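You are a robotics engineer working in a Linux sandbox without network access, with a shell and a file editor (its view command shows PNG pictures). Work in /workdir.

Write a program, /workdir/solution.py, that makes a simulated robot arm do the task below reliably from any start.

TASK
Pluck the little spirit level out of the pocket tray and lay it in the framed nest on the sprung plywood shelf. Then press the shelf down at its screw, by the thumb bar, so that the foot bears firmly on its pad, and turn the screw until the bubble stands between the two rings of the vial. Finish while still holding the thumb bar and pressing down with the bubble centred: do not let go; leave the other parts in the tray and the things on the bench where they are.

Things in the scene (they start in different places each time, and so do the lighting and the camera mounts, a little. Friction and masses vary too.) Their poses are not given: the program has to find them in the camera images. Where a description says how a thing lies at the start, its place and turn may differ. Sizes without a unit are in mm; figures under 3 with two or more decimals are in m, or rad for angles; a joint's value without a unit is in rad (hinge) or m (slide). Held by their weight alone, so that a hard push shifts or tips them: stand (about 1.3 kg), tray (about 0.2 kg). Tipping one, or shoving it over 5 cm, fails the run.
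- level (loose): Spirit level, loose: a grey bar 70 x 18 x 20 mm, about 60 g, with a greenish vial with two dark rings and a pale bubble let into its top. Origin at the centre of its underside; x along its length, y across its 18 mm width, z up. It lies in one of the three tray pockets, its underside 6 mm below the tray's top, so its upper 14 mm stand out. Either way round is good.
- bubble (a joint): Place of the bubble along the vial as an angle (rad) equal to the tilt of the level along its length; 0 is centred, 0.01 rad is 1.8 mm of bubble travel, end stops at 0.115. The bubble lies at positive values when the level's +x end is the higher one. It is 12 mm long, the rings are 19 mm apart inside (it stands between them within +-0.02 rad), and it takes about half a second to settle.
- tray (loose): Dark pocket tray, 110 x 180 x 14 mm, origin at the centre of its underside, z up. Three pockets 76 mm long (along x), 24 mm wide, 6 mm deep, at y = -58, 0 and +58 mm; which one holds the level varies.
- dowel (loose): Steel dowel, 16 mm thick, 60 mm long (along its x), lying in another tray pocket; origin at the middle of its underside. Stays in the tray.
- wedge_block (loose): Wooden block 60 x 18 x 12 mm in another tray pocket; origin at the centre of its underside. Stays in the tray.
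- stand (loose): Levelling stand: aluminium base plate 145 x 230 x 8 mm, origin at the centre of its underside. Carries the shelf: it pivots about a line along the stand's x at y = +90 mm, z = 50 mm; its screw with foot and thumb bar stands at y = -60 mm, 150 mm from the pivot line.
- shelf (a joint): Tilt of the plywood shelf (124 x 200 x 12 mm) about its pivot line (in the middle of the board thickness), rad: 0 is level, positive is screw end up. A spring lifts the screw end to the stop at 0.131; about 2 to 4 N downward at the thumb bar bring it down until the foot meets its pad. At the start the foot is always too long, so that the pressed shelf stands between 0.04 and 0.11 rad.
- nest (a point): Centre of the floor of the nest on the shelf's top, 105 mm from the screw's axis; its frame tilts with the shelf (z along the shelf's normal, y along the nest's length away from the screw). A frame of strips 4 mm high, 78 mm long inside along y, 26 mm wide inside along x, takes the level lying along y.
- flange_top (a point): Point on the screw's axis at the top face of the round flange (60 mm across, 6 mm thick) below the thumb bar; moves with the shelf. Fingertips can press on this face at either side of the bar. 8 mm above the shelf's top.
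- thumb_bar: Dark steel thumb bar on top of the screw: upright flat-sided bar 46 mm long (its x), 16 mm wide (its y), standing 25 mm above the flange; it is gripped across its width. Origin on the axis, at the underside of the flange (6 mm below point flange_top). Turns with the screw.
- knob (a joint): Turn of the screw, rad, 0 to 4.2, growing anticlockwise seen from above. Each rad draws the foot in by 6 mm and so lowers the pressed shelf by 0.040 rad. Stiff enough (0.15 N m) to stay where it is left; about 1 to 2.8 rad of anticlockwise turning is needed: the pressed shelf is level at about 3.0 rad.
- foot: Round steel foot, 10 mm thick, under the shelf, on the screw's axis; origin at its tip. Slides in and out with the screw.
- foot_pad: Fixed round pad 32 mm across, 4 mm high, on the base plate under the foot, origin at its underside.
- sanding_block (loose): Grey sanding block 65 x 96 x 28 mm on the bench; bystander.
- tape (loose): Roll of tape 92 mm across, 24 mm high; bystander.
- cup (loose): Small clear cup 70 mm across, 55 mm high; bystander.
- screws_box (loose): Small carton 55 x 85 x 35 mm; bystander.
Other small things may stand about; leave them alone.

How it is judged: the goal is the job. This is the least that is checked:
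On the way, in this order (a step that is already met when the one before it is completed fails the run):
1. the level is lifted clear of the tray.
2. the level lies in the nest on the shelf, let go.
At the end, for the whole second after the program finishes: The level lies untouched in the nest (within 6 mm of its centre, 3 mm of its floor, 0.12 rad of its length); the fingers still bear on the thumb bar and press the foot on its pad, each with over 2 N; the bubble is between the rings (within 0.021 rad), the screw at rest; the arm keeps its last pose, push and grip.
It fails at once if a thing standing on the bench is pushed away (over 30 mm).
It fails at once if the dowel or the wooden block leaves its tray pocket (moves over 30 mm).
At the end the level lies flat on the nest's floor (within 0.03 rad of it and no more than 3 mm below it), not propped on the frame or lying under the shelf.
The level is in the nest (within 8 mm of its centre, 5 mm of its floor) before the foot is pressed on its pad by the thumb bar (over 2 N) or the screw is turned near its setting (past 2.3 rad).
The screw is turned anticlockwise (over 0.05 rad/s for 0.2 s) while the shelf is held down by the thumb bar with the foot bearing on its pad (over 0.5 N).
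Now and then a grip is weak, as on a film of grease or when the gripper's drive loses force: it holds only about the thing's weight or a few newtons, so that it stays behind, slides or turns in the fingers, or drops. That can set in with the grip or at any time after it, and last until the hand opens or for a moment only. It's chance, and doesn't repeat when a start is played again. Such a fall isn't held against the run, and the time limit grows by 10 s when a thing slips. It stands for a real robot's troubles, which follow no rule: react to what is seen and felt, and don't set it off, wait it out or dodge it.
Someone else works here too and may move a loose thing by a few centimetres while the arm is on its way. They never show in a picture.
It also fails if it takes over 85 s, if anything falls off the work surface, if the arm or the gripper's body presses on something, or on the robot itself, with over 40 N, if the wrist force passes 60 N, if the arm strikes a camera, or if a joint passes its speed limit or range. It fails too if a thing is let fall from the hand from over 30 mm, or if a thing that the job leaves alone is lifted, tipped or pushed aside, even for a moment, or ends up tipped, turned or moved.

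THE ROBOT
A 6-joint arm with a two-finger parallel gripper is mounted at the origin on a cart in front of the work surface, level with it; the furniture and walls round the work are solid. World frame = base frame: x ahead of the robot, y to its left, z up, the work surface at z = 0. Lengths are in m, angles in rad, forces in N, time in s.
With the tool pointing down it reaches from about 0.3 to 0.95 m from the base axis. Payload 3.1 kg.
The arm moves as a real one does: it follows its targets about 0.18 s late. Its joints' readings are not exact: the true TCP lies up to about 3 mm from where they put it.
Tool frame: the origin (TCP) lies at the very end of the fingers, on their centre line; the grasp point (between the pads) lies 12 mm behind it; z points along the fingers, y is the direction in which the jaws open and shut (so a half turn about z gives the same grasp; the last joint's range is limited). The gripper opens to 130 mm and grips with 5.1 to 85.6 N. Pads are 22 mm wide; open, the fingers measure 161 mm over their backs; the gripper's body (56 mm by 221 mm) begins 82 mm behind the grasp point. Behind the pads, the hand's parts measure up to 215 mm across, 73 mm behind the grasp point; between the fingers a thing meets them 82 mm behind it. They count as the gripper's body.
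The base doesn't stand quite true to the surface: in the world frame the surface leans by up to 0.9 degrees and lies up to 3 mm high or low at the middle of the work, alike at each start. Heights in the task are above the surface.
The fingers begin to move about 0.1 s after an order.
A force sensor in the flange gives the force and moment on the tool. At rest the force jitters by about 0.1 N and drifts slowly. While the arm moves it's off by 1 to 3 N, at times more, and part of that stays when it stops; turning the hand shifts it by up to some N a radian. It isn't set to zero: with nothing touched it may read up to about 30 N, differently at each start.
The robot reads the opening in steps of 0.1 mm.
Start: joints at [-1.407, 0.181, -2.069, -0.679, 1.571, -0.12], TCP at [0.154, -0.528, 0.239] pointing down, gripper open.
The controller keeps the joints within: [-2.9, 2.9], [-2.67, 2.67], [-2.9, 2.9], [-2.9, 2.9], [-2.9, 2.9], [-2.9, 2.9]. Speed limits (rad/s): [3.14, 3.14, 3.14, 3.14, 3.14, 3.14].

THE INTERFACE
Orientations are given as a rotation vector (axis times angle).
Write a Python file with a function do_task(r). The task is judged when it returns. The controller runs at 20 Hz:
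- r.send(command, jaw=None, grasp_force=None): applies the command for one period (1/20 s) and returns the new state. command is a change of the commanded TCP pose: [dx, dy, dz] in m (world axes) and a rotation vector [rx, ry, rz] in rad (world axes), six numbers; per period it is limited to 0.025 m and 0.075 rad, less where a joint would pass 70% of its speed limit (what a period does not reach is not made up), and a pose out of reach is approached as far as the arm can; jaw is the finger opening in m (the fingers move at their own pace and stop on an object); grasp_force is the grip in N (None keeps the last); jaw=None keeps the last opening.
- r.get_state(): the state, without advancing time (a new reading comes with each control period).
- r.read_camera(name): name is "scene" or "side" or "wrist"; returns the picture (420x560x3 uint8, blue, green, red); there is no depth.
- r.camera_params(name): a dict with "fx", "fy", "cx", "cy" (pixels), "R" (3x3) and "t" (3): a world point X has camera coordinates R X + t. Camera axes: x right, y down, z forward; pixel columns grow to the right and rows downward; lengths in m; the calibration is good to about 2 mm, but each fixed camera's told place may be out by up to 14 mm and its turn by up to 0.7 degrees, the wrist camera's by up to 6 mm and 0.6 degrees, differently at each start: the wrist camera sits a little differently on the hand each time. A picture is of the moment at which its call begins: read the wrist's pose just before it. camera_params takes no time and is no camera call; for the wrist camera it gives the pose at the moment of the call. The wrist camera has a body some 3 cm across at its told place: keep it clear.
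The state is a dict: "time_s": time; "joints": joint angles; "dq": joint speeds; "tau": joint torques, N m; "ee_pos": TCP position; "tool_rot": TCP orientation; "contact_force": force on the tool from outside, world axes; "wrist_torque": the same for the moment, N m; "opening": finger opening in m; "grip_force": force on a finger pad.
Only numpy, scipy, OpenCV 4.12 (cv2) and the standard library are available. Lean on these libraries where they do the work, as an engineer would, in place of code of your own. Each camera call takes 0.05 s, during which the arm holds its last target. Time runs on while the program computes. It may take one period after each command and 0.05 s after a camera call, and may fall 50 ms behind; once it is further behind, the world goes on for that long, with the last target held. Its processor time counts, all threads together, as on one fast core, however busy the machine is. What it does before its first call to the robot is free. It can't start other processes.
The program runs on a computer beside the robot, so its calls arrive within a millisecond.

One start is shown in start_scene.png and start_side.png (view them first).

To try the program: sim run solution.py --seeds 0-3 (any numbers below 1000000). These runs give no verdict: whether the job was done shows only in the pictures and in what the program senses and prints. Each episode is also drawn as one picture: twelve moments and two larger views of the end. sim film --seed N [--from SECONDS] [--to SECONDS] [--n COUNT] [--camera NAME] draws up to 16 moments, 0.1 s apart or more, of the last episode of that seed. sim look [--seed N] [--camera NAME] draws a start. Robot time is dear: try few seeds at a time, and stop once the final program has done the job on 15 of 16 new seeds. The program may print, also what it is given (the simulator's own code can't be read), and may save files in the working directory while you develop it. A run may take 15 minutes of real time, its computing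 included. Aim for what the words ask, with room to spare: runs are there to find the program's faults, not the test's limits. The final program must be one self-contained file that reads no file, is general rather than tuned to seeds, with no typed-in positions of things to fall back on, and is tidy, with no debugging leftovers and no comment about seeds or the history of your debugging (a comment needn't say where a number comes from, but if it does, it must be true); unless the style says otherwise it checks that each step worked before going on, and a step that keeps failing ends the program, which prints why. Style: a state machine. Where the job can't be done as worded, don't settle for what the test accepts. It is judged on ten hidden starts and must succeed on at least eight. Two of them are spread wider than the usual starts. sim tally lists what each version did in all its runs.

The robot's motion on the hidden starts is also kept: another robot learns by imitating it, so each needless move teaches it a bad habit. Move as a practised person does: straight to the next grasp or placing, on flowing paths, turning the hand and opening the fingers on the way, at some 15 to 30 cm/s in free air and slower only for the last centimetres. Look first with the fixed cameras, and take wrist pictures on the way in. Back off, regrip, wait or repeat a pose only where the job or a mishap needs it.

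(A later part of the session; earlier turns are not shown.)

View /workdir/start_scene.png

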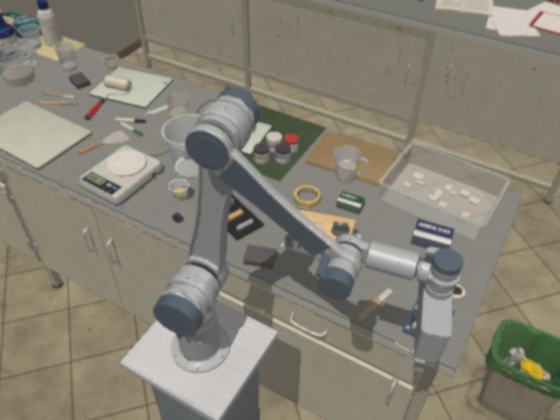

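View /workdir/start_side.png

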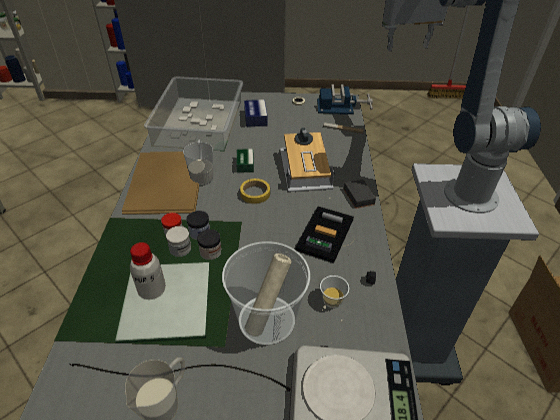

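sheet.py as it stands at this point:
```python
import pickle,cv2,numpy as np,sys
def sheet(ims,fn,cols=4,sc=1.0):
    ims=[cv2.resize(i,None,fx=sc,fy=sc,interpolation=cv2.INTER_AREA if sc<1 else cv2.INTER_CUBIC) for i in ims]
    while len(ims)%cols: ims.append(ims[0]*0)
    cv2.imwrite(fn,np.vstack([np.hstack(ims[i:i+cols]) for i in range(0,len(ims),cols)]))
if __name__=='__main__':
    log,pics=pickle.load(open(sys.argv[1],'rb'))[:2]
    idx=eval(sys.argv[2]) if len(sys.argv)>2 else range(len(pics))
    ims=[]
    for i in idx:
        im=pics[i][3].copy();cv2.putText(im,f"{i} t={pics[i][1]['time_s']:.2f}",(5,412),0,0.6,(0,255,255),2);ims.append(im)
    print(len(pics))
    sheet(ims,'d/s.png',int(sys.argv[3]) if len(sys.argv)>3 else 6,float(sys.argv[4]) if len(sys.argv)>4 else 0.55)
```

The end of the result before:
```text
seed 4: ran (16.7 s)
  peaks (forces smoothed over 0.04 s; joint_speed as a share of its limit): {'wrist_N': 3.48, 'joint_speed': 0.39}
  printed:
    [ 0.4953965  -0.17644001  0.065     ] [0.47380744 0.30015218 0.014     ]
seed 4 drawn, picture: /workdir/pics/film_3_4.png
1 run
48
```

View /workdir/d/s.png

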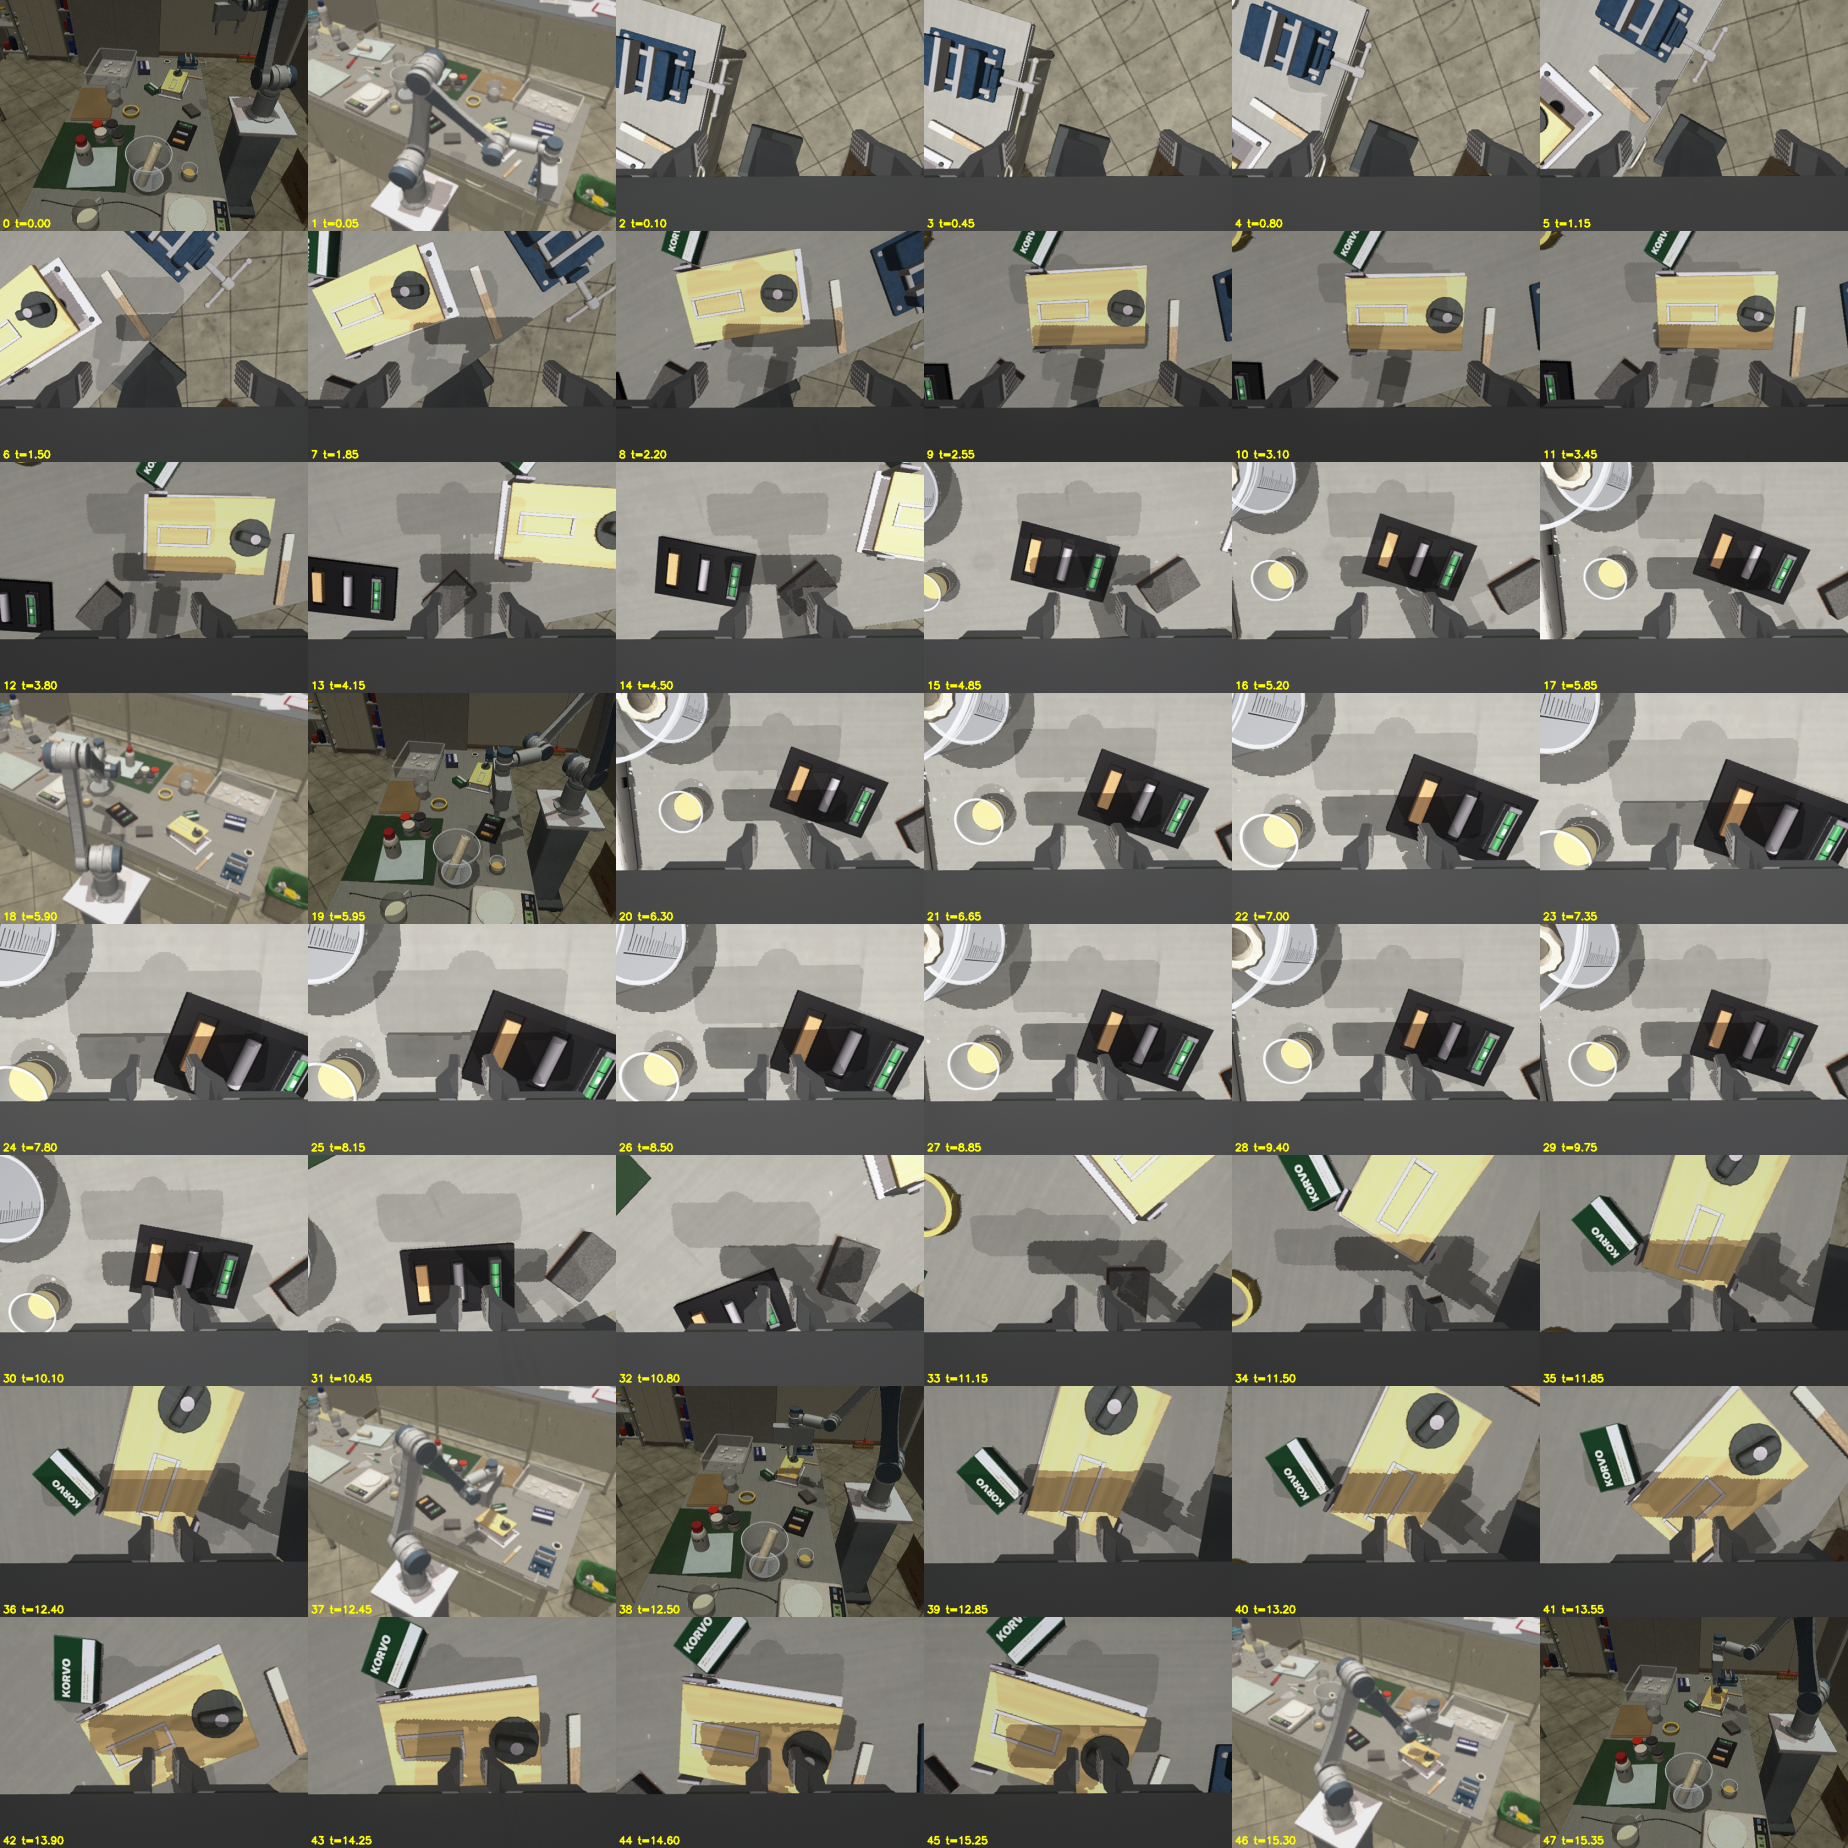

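```bash
cd /workdir; python3 sheet.py d/e0.pkl "[10,22,36,45]" 2 1.7; python3 -c "
import pickle,numpy as np
np.set_printoptions(precision=3,suppress=True,linewidth=200)
log,pics=pickle.load(open('d/e0.pkl','rb'))
for s,q,w in log[::6]: print(round(s['time_s'],2),s['ee_pos'],(q-s['ee_pos'])*1000,s['contact_force'],s['joints'],round(s['opening'],4))
"
```

View /workdir/d/s.png

```text
48
0.2 [ 0.155 -0.527  0.236] [ 0.475  0.568 -0.023] [-13.68   -1.234  -4.327] [-1.406  0.185 -2.069 -0.677  1.572 -0.12 ] 0.1304
0.55 [ 0.163 -0.517  0.238] [12.512 14.102 -2.321] [-14.393  -1.179  -4.802] [-1.386  0.167 -2.087 -0.682  1.57  -0.13 ] 0.1304
0.9 [ 0.201 -0.477  0.239] [19.613 23.451 -2.637] [-12.295  -0.949  -4.547] [-1.3    0.116 -2.148 -0.694  1.571 -0.159] 0.1304
1.25 [ 0.254 -0.417  0.24 ] [24.276 29.369 -2.698] [-11.026  -0.538  -4.201] [-1.16   0.056 -2.216 -0.703  1.573 -0.187] 0.1304
1.6 [ 0.317 -0.346  0.241] [25.081 30.338 -2.701] [-10.536  -0.321  -4.109] [-0.975  0.014 -2.258 -0.705  1.577 -0.199] 0.1304
1.95 [ 0.376 -0.276  0.241] [23.825 25.582 -2.222] [-4.787  5.863 -3.146] [-0.778  0.007 -2.264 -0.705  1.579 -0.2  ] 0.1304
2.3 [ 0.426 -0.218  0.242] [18.135 17.851 -2.577] [-9.469 -0.646 -4.433] [-0.614  0.031 -2.237 -0.705  1.577 -0.197] 0.1304
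2.65 [ 0.457 -0.184  0.243] [ 7.479  6.85  -2.97 ] [-10.018  -2.515  -3.507] [-0.518  0.06  -2.205 -0.702  1.574 -0.197] 0.1304
2.95 [ 0.464 -0.178  0.243] [ 1.345  1.199 -2.706] [-10.045  -2.667  -4.165] [-0.499  0.069 -2.195 -0.7    1.571 -0.197] 0.1304
3.3 [ 0.465 -0.177  0.243] [ 0.62   8.221 -3.336] [-10.145  -3.179  -3.651] [-0.497  0.069 -2.194 -0.699  1.57  -0.195] 0.1239
3.65 [ 0.464 -0.147  0.24 ] [-0.206 32.285 -5.153] [-9.96  -2.727 -5.115] [-0.442  0.053 -2.221 -0.709  1.568 -0.159] 0.0509
4.0 [ 0.463 -0.074  0.234] [-1.047 48.477 -6.747] [-10.252  -4.281  -4.583] [-0.299  0.026 -2.274 -0.735  1.569 -0.062] 0.05
4.35 [0.461 0.024 0.227] [-1.687 55.524 -8.596] [-10.097  -6.143  -4.535] [-0.089  0.024 -2.305 -0.766  1.568  0.088] 0.05
4.7 [0.456 0.13  0.216] [ 0.732 52.    -6.522] [-9.182 -3.403 -3.861] [ 0.139  0.071 -2.292 -0.796  1.569  0.25 ] 0.05
5.05 [0.453 0.223 0.209] [ 1.78  38.67  -5.485] [-8.788 -2.325 -4.716] [ 0.328  0.147 -2.232 -0.811  1.567  0.38 ] 0.05
5.4 [0.452 0.284 0.204] [ 2.245 14.961 -3.909] [-9.008 -2.169 -4.272] [ 0.439  0.208 -2.17  -0.812  1.569  0.451] 0.05
5.7 [0.453 0.298 0.203] [ 0.878  1.727 -3.016] [-8.745 -2.733 -4.039] [ 0.462  0.226 -2.151 -0.812  1.567  0.465] 0.05
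6.15 [0.453 0.299 0.202] [ 1.602  0.993 -8.208] [-8.829 -2.807 -4.165] [ 0.464  0.228 -2.149 -0.811  1.567  0.466] 0.0446
6.5 [0.456 0.3   0.18 ] [  3.645  -0.201 -24.592] [-9.048 -2.377 -3.327] [ 0.463  0.276 -2.172 -0.884  1.567  0.463] 0.04
6.85 [0.463 0.3   0.133] [  4.22   -0.119 -28.781] [-8.911 -2.546 -3.743] [ 0.457  0.386 -2.213 -1.034  1.566  0.458] 0.04
7.2 [0.47  0.3   0.086] [  3.218   0.032 -19.652] [-8.91  -2.769 -4.013] [ 0.452  0.506 -2.238 -1.178  1.566  0.452] 0.04
7.55 [0.473 0.299 0.064] [ 1.069  0.71  -4.067] [-8.92  -2.604 -4.11 ] [ 0.448  0.563 -2.246 -1.243  1.566  0.45 ] 0.04
7.9 [0.473 0.299 0.063] [ 0.752  0.898 -2.189] [-8.596 -2.362 -4.534] [ 0.448  0.566 -2.246 -1.247  1.566  0.449] 0.04
8.25 [0.472 0.299 0.076] [ 1.804  1.472 12.514] [-8.421 -2.276 -3.154] [ 0.448  0.532 -2.241 -1.205  1.566  0.449] 0.0181
8.6 [0.473 0.299 0.116] [ 0.76   0.959 15.869] [-9.015 -2.881 -3.878] [ 0.448  0.435 -2.209 -1.08   1.566  0.449] 0.018
8.95 [0.473 0.299 0.153] [0.889 1.02  6.527] [-8.377 -2.361 -3.361] [ 0.448  0.354 -2.172 -0.96   1.566  0.449] 0.018
9.25 [0.473 0.299 0.162] [ 1.029  1.09  -1.807] [-8.823 -2.558 -3.948] [ 0.448  0.334 -2.16  -0.929  1.566  0.449] 0.018
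9.6 [0.473 0.299 0.163] [ 0.988 -4.706 -2.873] [-9.141 -2.424 -4.224] [ 0.447  0.333 -2.159 -0.926  1.566  0.449] 0.018
9.95 [0.475 0.275 0.162] [  1.637 -24.191  -3.557] [-9.436 -2.715 -4.172] [ 0.406  0.316 -2.189 -0.939  1.567  0.492] 0.018
10.3 [0.478 0.213 0.161] [  1.456 -36.253  -3.771] [-9.822 -2.456 -4.545] [ 0.297  0.28  -2.256 -0.97   1.563  0.59 ] 0.018
10.65 [0.482 0.132 0.159] [  2.106 -44.685  -3.991] [-11.438  -3.382  -4.32 ] [ 0.138  0.246 -2.32  -0.999  1.565  0.714] 0.018
11.0 [0.486 0.04  0.157] [  2.196 -45.091  -3.988] [-12.012  -0.145  -3.823] [-0.05   0.232 -2.352 -1.017  1.565  0.842] 0.018
11.35 [ 0.488 -0.047  0.156] [  3.956 -38.024  -4.023] [-14.427  -1.287  -4.826] [-0.227  0.24  -2.347 -1.02   1.564  0.965] 0.018
11.7 [ 0.492 -0.117  0.155] [  3.028 -23.139  -4.204] [-13.967  -0.244  -4.749] [-0.36   0.267 -2.312 -1.012  1.562  1.071] 0.018
12.05 [ 0.494 -0.154  0.153] [ 1.657 -2.534 -2.919] [-14.063  -0.514  -4.034] [-0.426  0.289 -2.28  -1.     1.562  1.131] 0.018
12.35 [ 0.494 -0.157  0.153] [ 0.899  0.519 -2.719] [-13.925   0.364  -3.873] [-0.431  0.292 -2.276 -0.998  1.563  1.139] 0.018
12.8 [ 0.495 -0.158  0.152] [ 0.645 -2.747 -3.143] [-14.106  -0.229  -4.184] [-0.433  0.293 -2.275 -0.998  1.566  1.122] 0.016
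13.15 [ 0.494 -0.166  0.15 ] [ 1.592 -7.365 -3.18 ] [-13.861  -0.385  -4.386] [-0.448  0.3   -2.271 -0.999  1.566  0.964] 0.016
13.5 [ 0.494 -0.181  0.148] [ 1.65  -9.904 -3.657] [-13.961  -1.192  -4.218] [-0.476  0.314 -2.262 -1.005  1.566  0.666] 0.016
13.85 [ 0.494 -0.201  0.145] [  1.626 -10.644  -3.77 ] [-12.063  -2.348  -4.054] [-0.509  0.332 -2.249 -1.012  1.568  0.293] 0.016
14.2 [ 0.494 -0.22   0.141] [ 1.629 -9.375 -3.54 ] [-10.873  -3.023  -3.808] [-0.542  0.35  -2.233 -1.015  1.57  -0.084] 0.016
14.55 [ 0.494 -0.236  0.139] [ 1.644 -6.089 -2.966] [-9.527 -2.69  -3.649] [-0.568  0.366 -2.218 -1.016  1.572 -0.39 ] 0.016
14.9 [ 0.494 -0.246  0.137] [ 1.665 -0.666 -2.199] [-8.792 -2.558 -4.5  ] [-0.582  0.375 -2.208 -1.016  1.572 -0.561] 0.016
15.2 [ 0.494 -0.247  0.138] [ 1.075  0.752 -2.527] [-8.812 -3.075 -4.064] [-0.584  0.376 -2.207 -1.018  1.573 -0.583] 0.016
```

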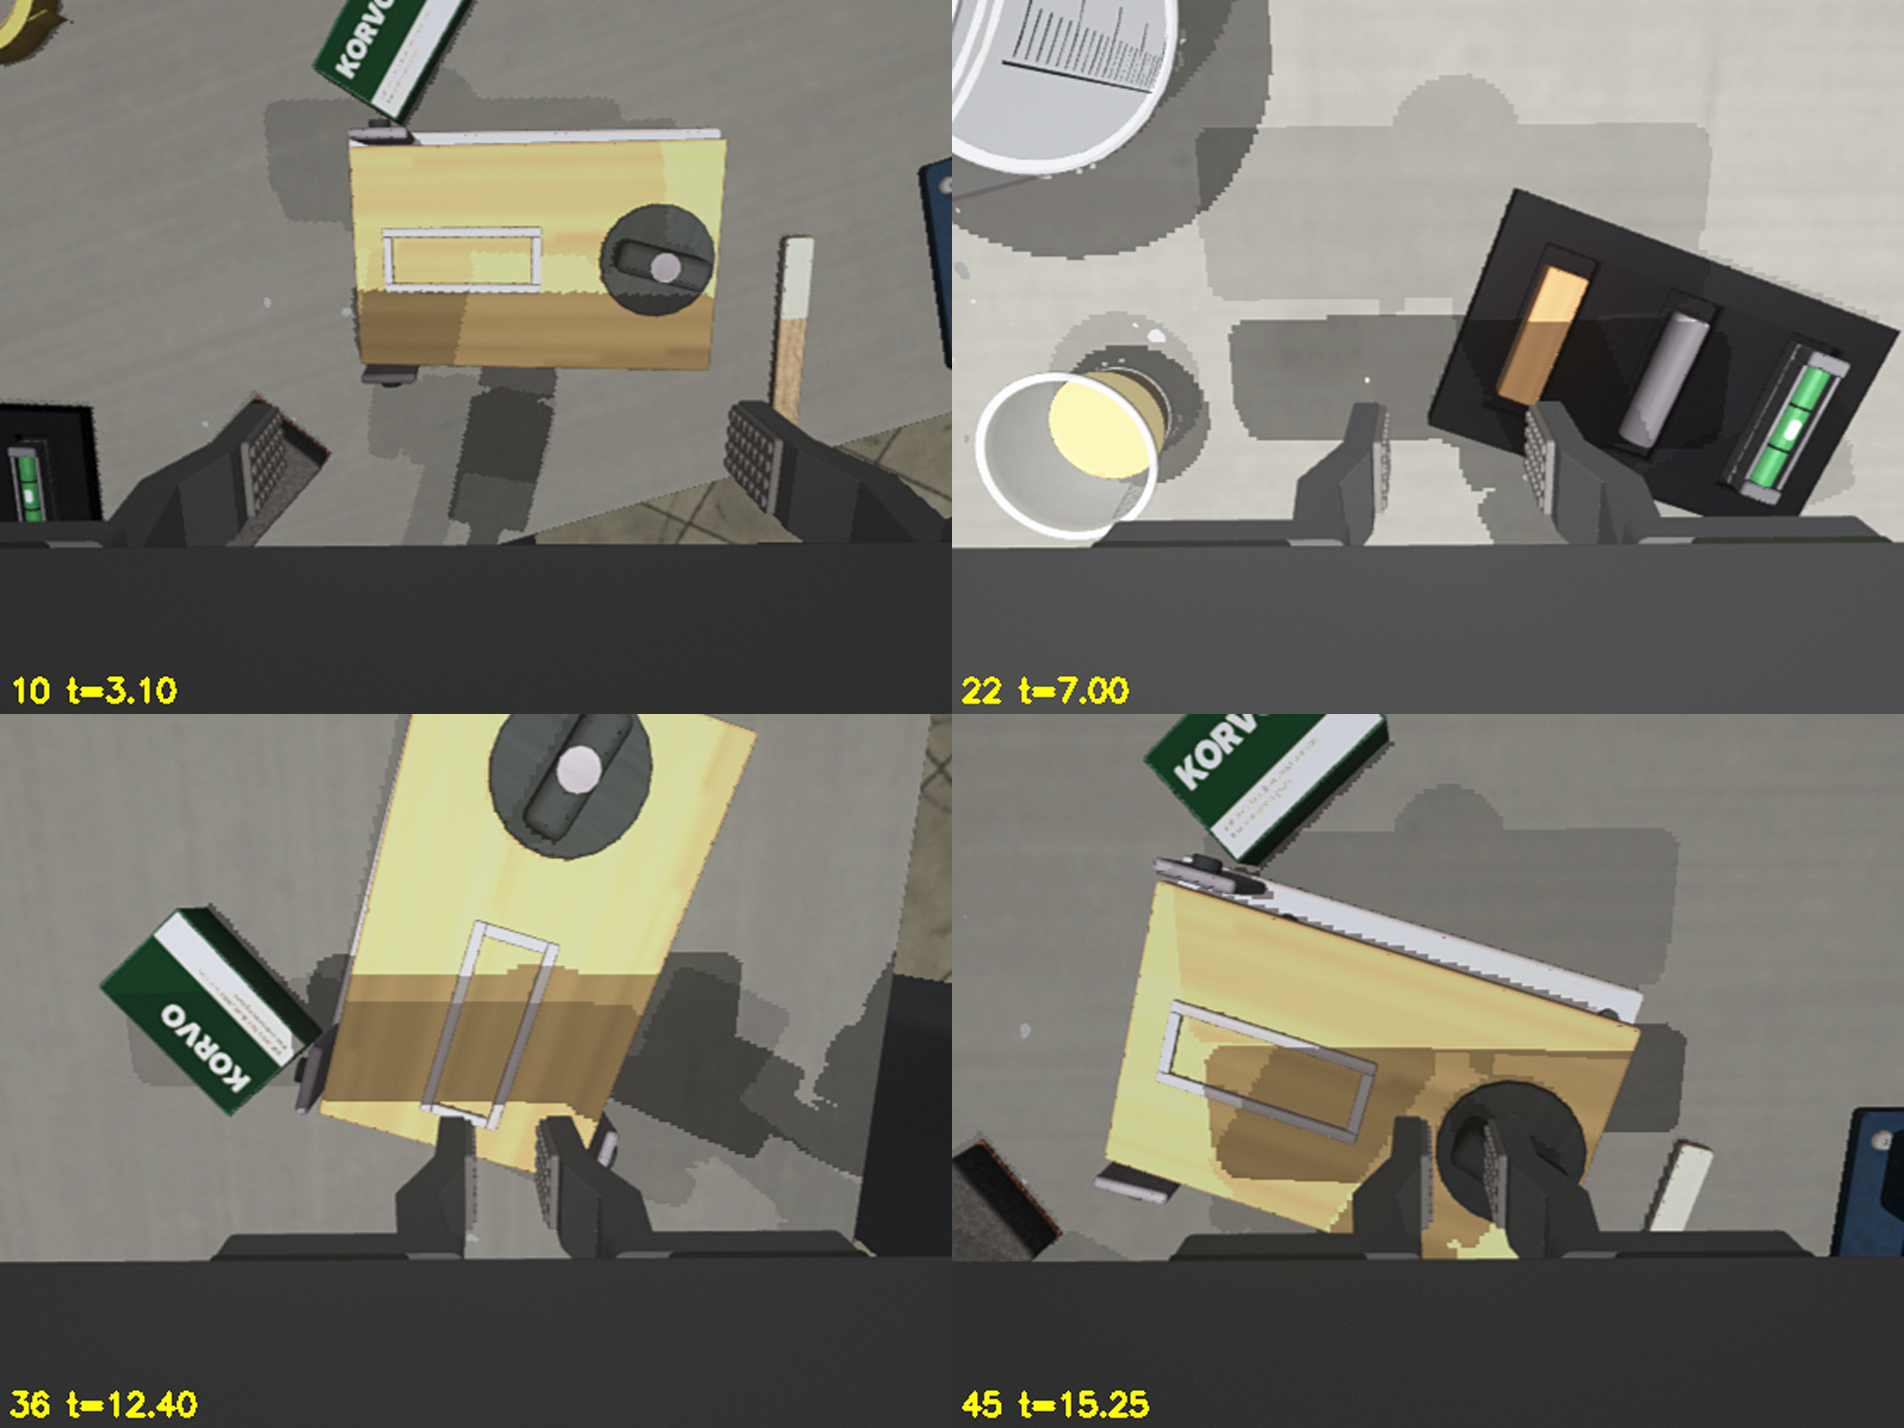

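```bash
cd /workdir; python3 -c "
import pickle,cv2,numpy as np
from sheet import sheet
log,pics=pickle.load(open('d/e0.pkl','rb'))
o=pickle.load(open('d/p0.pkl','rb'))
def c(im,x,y):return im[y:y+120,x:x+120]
ims=[c(pics[22][3],430,190),c(pics[31][3],280,160),c(pics[40][3],310,10),c(pics[7][3],130,50),c(pics[10][3],80,215),c(pics[10][3],400,215),c(o['wrist'][0],80,225),c(o['wrist'][0],410,225),c(pics[33][3],220,215),c(pics[33][3],290,215),c(pics[0][3],310,105),c(pics[0][3],290,195)]
sheet(ims,'d/s.png',4,4)
print(pics[31][3][215,330:352]); print(pics[22][3][230,495:520])
"
```

View /workdir/d/s.png

```text
[[ 42  41  40]
 [ 71  67  68]
 [ 81  77  79]
 [ 55  67  52]
 [ 55  98  43]
 [ 76 133  62]
 [ 90 152  72]
 [ 97 166  78]
 [103 175  82]
 [113 188  91]
 [125 199 103]
 [132 209 111]
 [123 200 102]
 [108 183  87]
 [103 176  84]
 [ 95 164  77]
 [ 84 145  68]
 [ 48  84  40]
 [ 36  38  35]
 [ 59  58  59]
 [ 83  79  79]
 [ 59  57  57]]
[[144 156 138]
 [ 97 147  85]
 [ 96 161  80]
 [106 173  89]
 [113 182  95]
 [116 189  99]
 [134 206 115]
 [152 225 133]
 [161 232 142]
 [159 231 140]
 [148 225 128]
 [134 210 110]
 [119 199  97]
 [117 196  95]
 [117 194  96]
 [113 189  91]
 [ 78 124  67]
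 [ 52  53  51]
 [ 47  43  46]
 [ 49  47  48]
 [ 96  91  92]
 [169 162 165]
 [190 184 186]
 [129 124 125]
 [ 52  50  52]]
```

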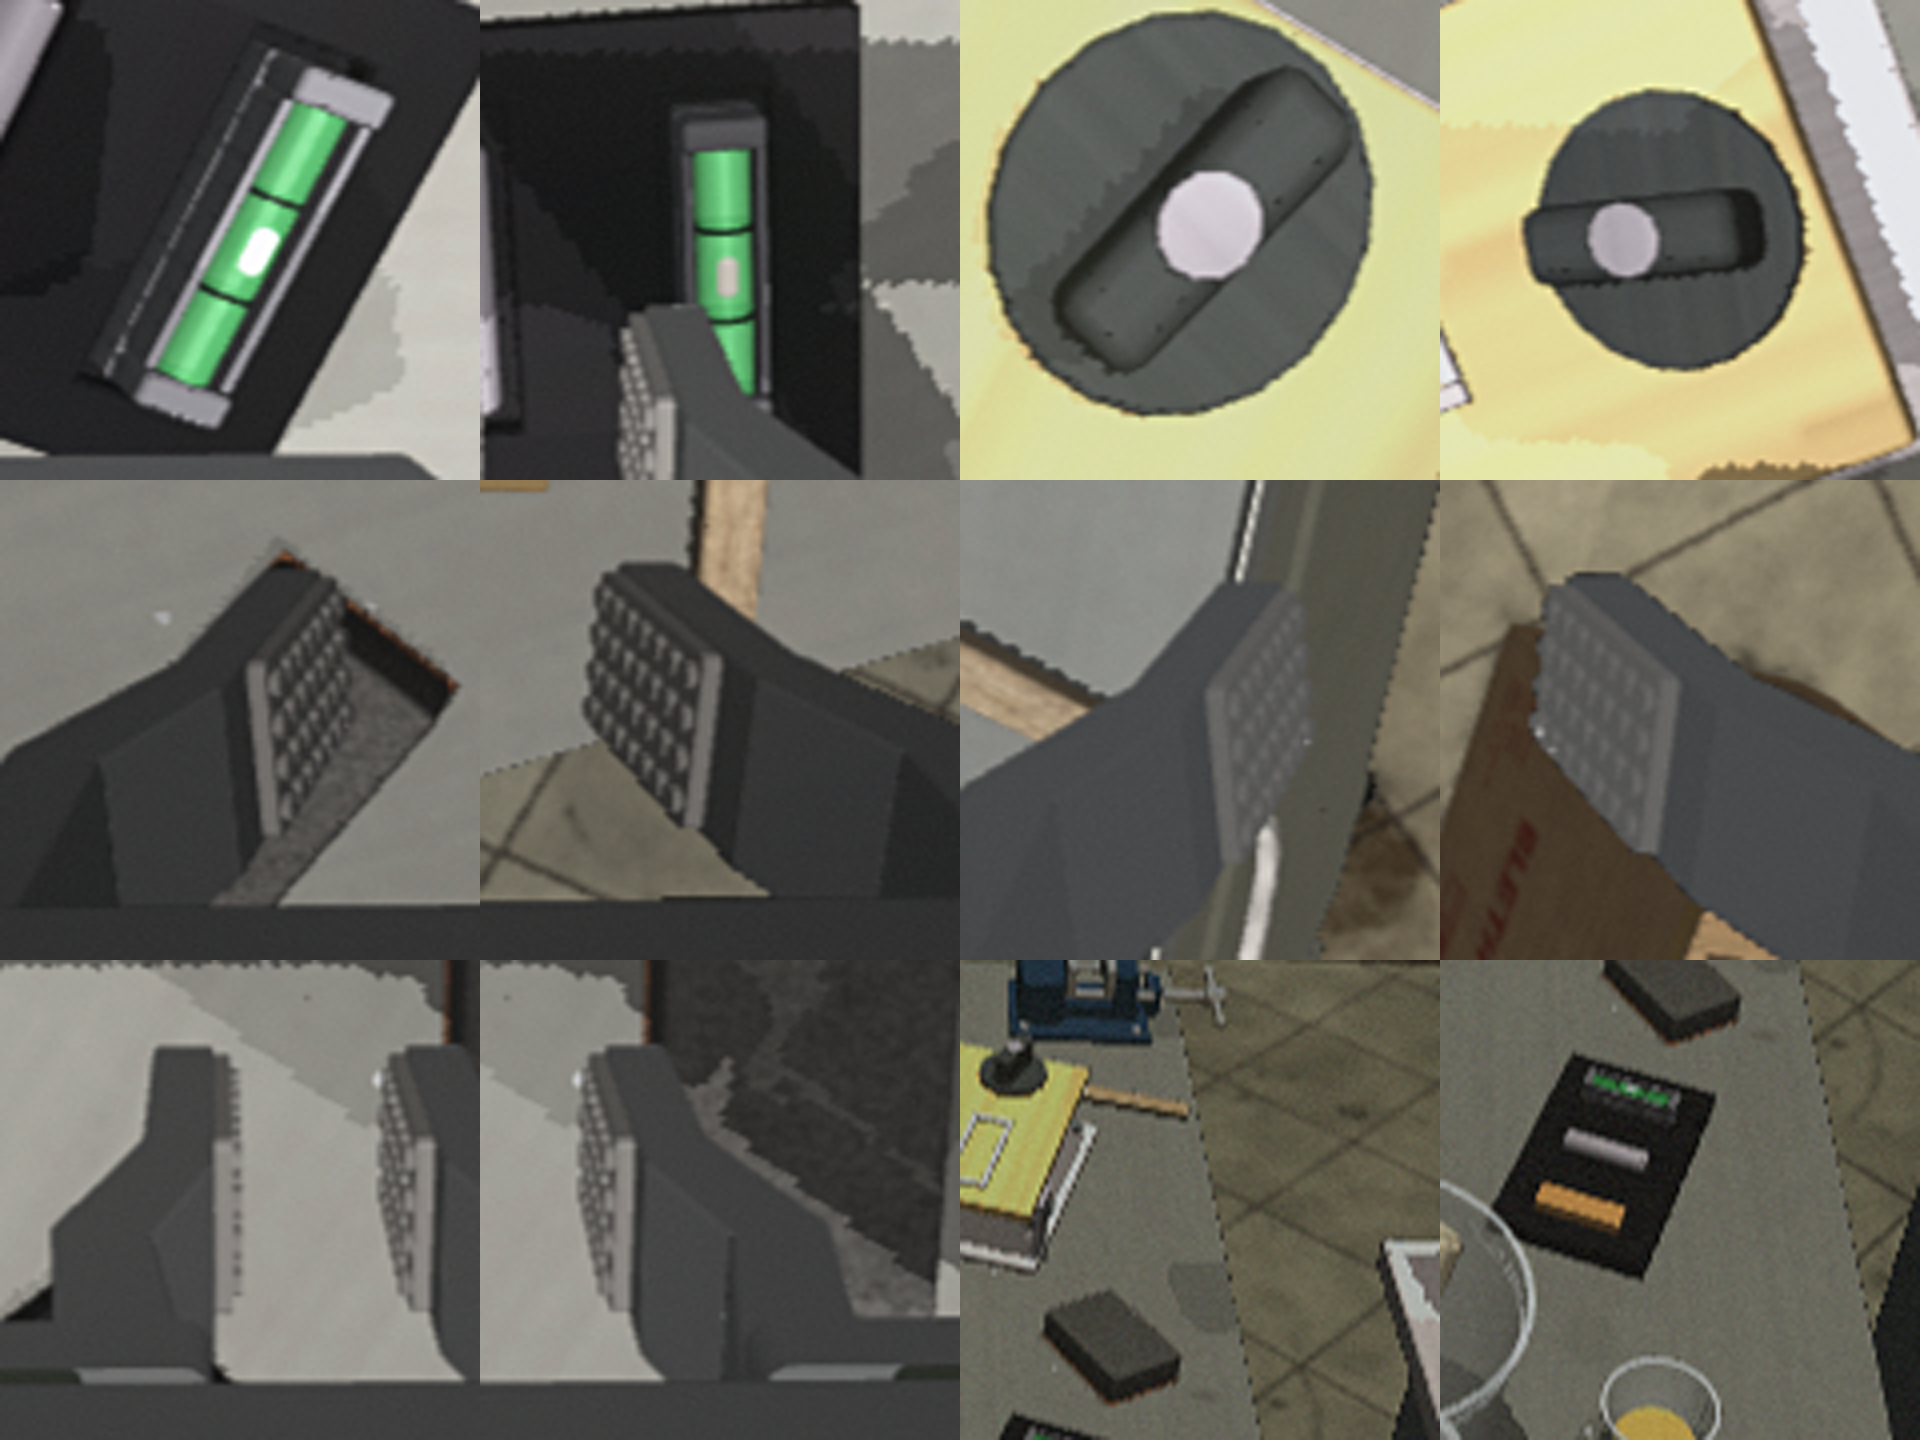

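```bash
cd /workdir; cat > ba.py <<'E'
import pickle,cv2,numpy as np,sys
from scipy.spatial.transform import Rotation as Ro
from scipy.optimize import least_squares
from sheet import sheet
np.set_printoptions(precision=4,suppress=True,linewidth=200)
def poly(c,z,step=0.006,m=0.003):
    P=[];T=[]
    c=np.array(c,float)
    for a,b in zip(c,np.roll(c,-1,0)):
        L=np.linalg.norm(b-a);t=(b-a)/L
        for s in np.linspace(0.12,0.88,step): P.append([*(a+(b-a)*s),z]);T.append([*t,0])
    return np.array(P),np.array(T)
def rect(x,y0,y1,z,n): return poly([(-x,y0),(x,y0),(x,y1),(-x,y1)],z,n)
def circ(y,r,z,n):
    a=np.arange(n)*2*np.pi/n
    return np.c_[r*np.cos(a),y+r*np.sin(a),np.full(n,z)],np.c_[-np.sin(a),np.cos(a),0*a]
def model(g):
    hw,y0,y1,sw,iw,fr=g
    parts=[(*rect(hw,y0,y1,0.006,12),-0.012,1,1),(*rect(0.013+sw,-0.084-sw,-0.006+sw,0.010,8),-0.004,1,-1),(*rect(iw,-0.084,-0.006,0.010,8),-0.004,-1,1),(*circ(-0.15,fr,0.014,28),-0.006,1,-1)]
    P=np.vstack([p[0] for p in parts]);T=np.vstack([p[1] for p in parts])
    e=np.vstack([np.tile(p[2:],(len(p[0]),1)) for p in parts])
    return P,T,e
def cam(pic,c):
    s,p=pic[1],pic[2]
    Rt=Ro.from_rotvec(s['tool_rot']).as_matrix()
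    o=-p['R'].T@p['t']+Rt@c[:3]; R=Ro.from_rotvec(c[3:6]).as_matrix()@p['R']
    def proj(X):
        Y=(X-o)@R.T;x=Y[:,:2]/Y[:,2:]
        x=x*(1+c[6]*(x**2).sum(1,keepdims=True))*(1+c[7])
        return x*[p['fx'],p['fy']]+[p['cx'],p['cy']]
    return proj,o,R
def pose(x): return (Ro.from_rotvec([x[4],x[5],0])*Ro.from_euler('z',x[3])*Ro.from_euler('x',-0.131)).as_matrix(),x[:3]
def world(x,g,o):
    P,T,e=model(g);R,t=pose(x);ol=R.T@(o-t)
    out=np.c_[T[:,1],-T[:,0],0*T[:,0]]*e[:,1:2]
    P=P.copy();P[:,2]+=e[:,0]*(((ol-P)*out).sum(1)>0)
    return P@R.T+t,T@R.T,e[:,2]
def measure(pic,x,g,c,w):
    proj,o,_=cam(pic,c);P,T,pol=world(x,g,o)
    uv=proj(P);t=proj(P+T*1e-4)-uv;t/=np.linalg.norm(t,axis=1)[:,None]
    n=np.c_[-t[:,1],t[:,0]]*pol[:,None]
    im=pic[3].astype(np.float32);ch=cv2.GaussianBlur(im[...,2]-im[...,0],(0,0),0.8)
    s=np.arange(-w,w+.1,0.5);Q=(uv[:,None]+n[:,None]*s[None,:,None]).astype(np.float32)
    pr=cv2.remap(ch,Q[...,0],Q[...,1],cv2.INTER_LINEAR);gr=np.zeros_like(pr);gr[:,2:-2]=pr[:,:-4]-pr[:,4:]
    k=np.clip(gr.argmax(1),1,len(s)-2);i=np.arange(len(k));a,b,d=gr[i,k-1],gr[i,k],gr[i,k+1]
    off=s[k]+0.5*np.clip(0.5*(a-d)/(a-2*b+d-1e-6),-1,1)
    ok=(b>15)&(uv[:,0]>w)&(uv[:,0]<559-w)&(uv[:,1]>w)&(uv[:,1]<228)
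    return uv+n*off[:,None],n,ok
def init(pics):
    im,c=pics[0][3],pics[0][2];h=cv2.cvtColor(im,cv2.COLOR_BGR2HSV)
    m=((h[...,0]>10)&(h[...,0]<36)&(h[...,1]>100)&(h[...,2]>150)).astype(np.uint8);m[:,:250]=0;m[:,400:]=0
if __name__=='__main__':
    log,pics=pickle.load(open('d/e0.pkl','rb'))
    idx=[6,7,8,9,10,12,13,14,34,35,36,40,41,42,43,44,45]
    x=np.array([0.468,-0.095,0.05,0.3,0,0]);g=np.array([0.062,-0.19,0.01,0.004,0.013,0.03]);c=np.zeros(8)
    # init from picture 10
    p=pics[10][2];K=np.array([[p['fx'],0,p['cx']],[0,p['fy'],p['cy']],[0,0,1]])
    ok,rv,tv=cv2.solvePnP(np.array([[.062,.01,.006],[.062,-.19,.006],[-.062,-.19,.006],[-.062,.01,.006]]),np.array([[350,148],[726,139],[709,368],[360,362.]])/1.7,K,None)
    R=p['R'].T@cv2.Rodrigues(rv)[0];t=p['R'].T@(tv.ravel()-p['t']);x[:3]=t;x[3]=np.arctan2(R[1,0],R[0,0]);print(x)
    for w,free in((14,0),(8,0),(5,1),(3,1),(3,2)):
        M=[measure(pics[i],x,g,c,w) for i in idx]
        def res(v):
            out=[]
            for i,(q,n,ok) in zip(idx,M):
                proj,o,_=cam(pics[i],v[12:]);P,_,_=world(v[:6],v[6:12],o)
                out.append(((proj(P)-q)*n).sum(1)[ok])
            return np.r_[np.concatenate(out),(v[6:12]-g)*(1e6 if free<1 else 1e2),v[18:]*(1e5 if free<2 else 1)]
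        r=least_squares(res,np.r_[x,g,c],loss='cauchy',f_scale=0.7,x_scale=0.001);x,g,c=r.x[:6],r.x[6:12],r.x[12:]
        print(w,'x',x,'g',g*1000,'c',c[:3]*1000,np.degrees(c[3:6]),c[6:],np.median(abs(r.fun)))
    ims=[]
    for i,(q,n,ok) in zip(idx,M):
        proj,o,_=cam(pics[i],c)
        f=lambda v:((proj(world(np.r_[v,x[4:]],g,o)[0])-q)*n).sum(1)[ok]
        r=least_squares(f,x[:4],loss='cauchy',f_scale=.5,x_scale=.001);print(i,ok.sum(),(r.x-x[:4])*1000,np.median(abs(r.fun)))
    pickle.dump((x,g,c),open('d/ba0.pkl','wb'))
E
python3 ba.py
```

```text
[ 0.5118 -0.1248  0.0355 -0.2879  0.      0.    ]
14 x [ 0.5099 -0.131   0.0592 -0.2993  0.0482 -0.0035] g [  61.9999 -190.       10.        4.0001   13.       29.9999] c [ -1.1331   1.8847 -16.8037] [-0.0384  0.2021 -0.5465] [0. 0.] 0.7337748497927823
8 x [ 0.5099 -0.1313  0.0606 -0.2988  0.038  -0.021 ] g [  61.9999 -190.       10.        4.0002   13.0001   29.9998] c [ -0.8145   2.023  -17.8123] [ 0.032   0.2009 -0.5616] [0. 0.] 0.5442883025009003
5 x [ 0.5103 -0.131   0.0417 -0.2964  0.0161 -0.0064] g [  61.3609 -194.0278   14.5464    4.6659   13.1706   29.2139] c [-2.9909  2.1582  0.1323] [-0.3517  0.3327 -0.4847] [0. 0.] 0.22976319018030114
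3 x [ 0.5102 -0.1311  0.0427 -0.2966  0.0146 -0.0045] g [  61.382  -194.3147   15.8604    4.6714   13.1767   29.2143] c [-2.887   2.2021 -1.1485] [-0.3305  0.3323 -0.4866] [0. 0.] 0.22477272307425153
3 x [ 0.51   -0.1311  0.0484 -0.2966  0.0143 -0.0045] g [  61.4243 -194.7046   15.9375    4.6808   13.1864   29.2627] c [-2.5719  2.5347 -9.2705] [-0.368   0.3754 -0.4792] [0.0039 0.0069] 0.22410446460389383
6 64 [ 0.5554  1.6719 -1.4394  1.1299] 0.393937015870532
7 128 [ 0.1059  0.6238 -0.9549  0.9162] 0.24271715524779586
8 128 [-0.0858  0.1319 -0.0063  1.3447] 0.17884049713641248
9 128 [ 0.0242  0.1334 -0.6281  0.5006] 0.1763967288724133
10 128 [-0.0373  0.1436 -0.7163  1.3895] 0.18135619834320427
12 126 [-0.005  -0.0907 -0.4237 -0.4819] 0.15898422043063634
13 109 [-0.0413 -0.155   0.0497 -0.8295] 0.11063026239142731
14 47 [-0.4256 -1.6632 -1.167  -3.8489] 0.3163168386800808
34 89 [-0.1354 -0.175   1.1515  0.8609] 0.14741419765361152
35 104 [ 0.0547 -0.1114 -0.3094 -2.3212] 0.23870593011407573
36 87 [ 0.1616  0.1459  0.3787 -0.523 ] 0.23604963540857052
40 90 [0.087  0.1015 0.2457 0.136 ] 0.16993929804324312
41 80 [0.0799 0.0253 0.014  0.3899] 0.19945177221128116
42 71 [-0.0428  0.0028 -0.4948 -0.0859] 0.13227470848008507
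43 56 [-0.0996 -0.0003 -0.6607 -0.992 ] 0.2107704786311586
44 66 [ 0.1988 -0.0208 -0.1147 -2.3432] 0.2967626616999535
45 75 [ 0.1237 -0.0711  0.0287 -1.2307] 0.3066179189958183
```

```bash
cd /workdir; cat > t.py <<'E'
from ba import *
log,pics=pickle.load(open('d/e0.pkl','rb'));x,g,c=pickle.load(open('d/ba0.pkl','rb'))
ims=[]
for i in (10,7,36,45):
    proj,o,_=cam(pics[i],c);uv=proj(world(x,g,o)[0]);im=cv2.resize(pics[i][3],None,fx=2,fy=2,interpolation=cv2.INTER_CUBIC)
    for u in uv: cv2.circle(im,tuple(np.round((u+.5)*2-.5).astype(int)),1,(0,0,255),-1)
    ims.append(im[:640,:1000])
sheet(ims,'d/s.png',2)
E
python3 t.py
```

View /workdir/d/s.png

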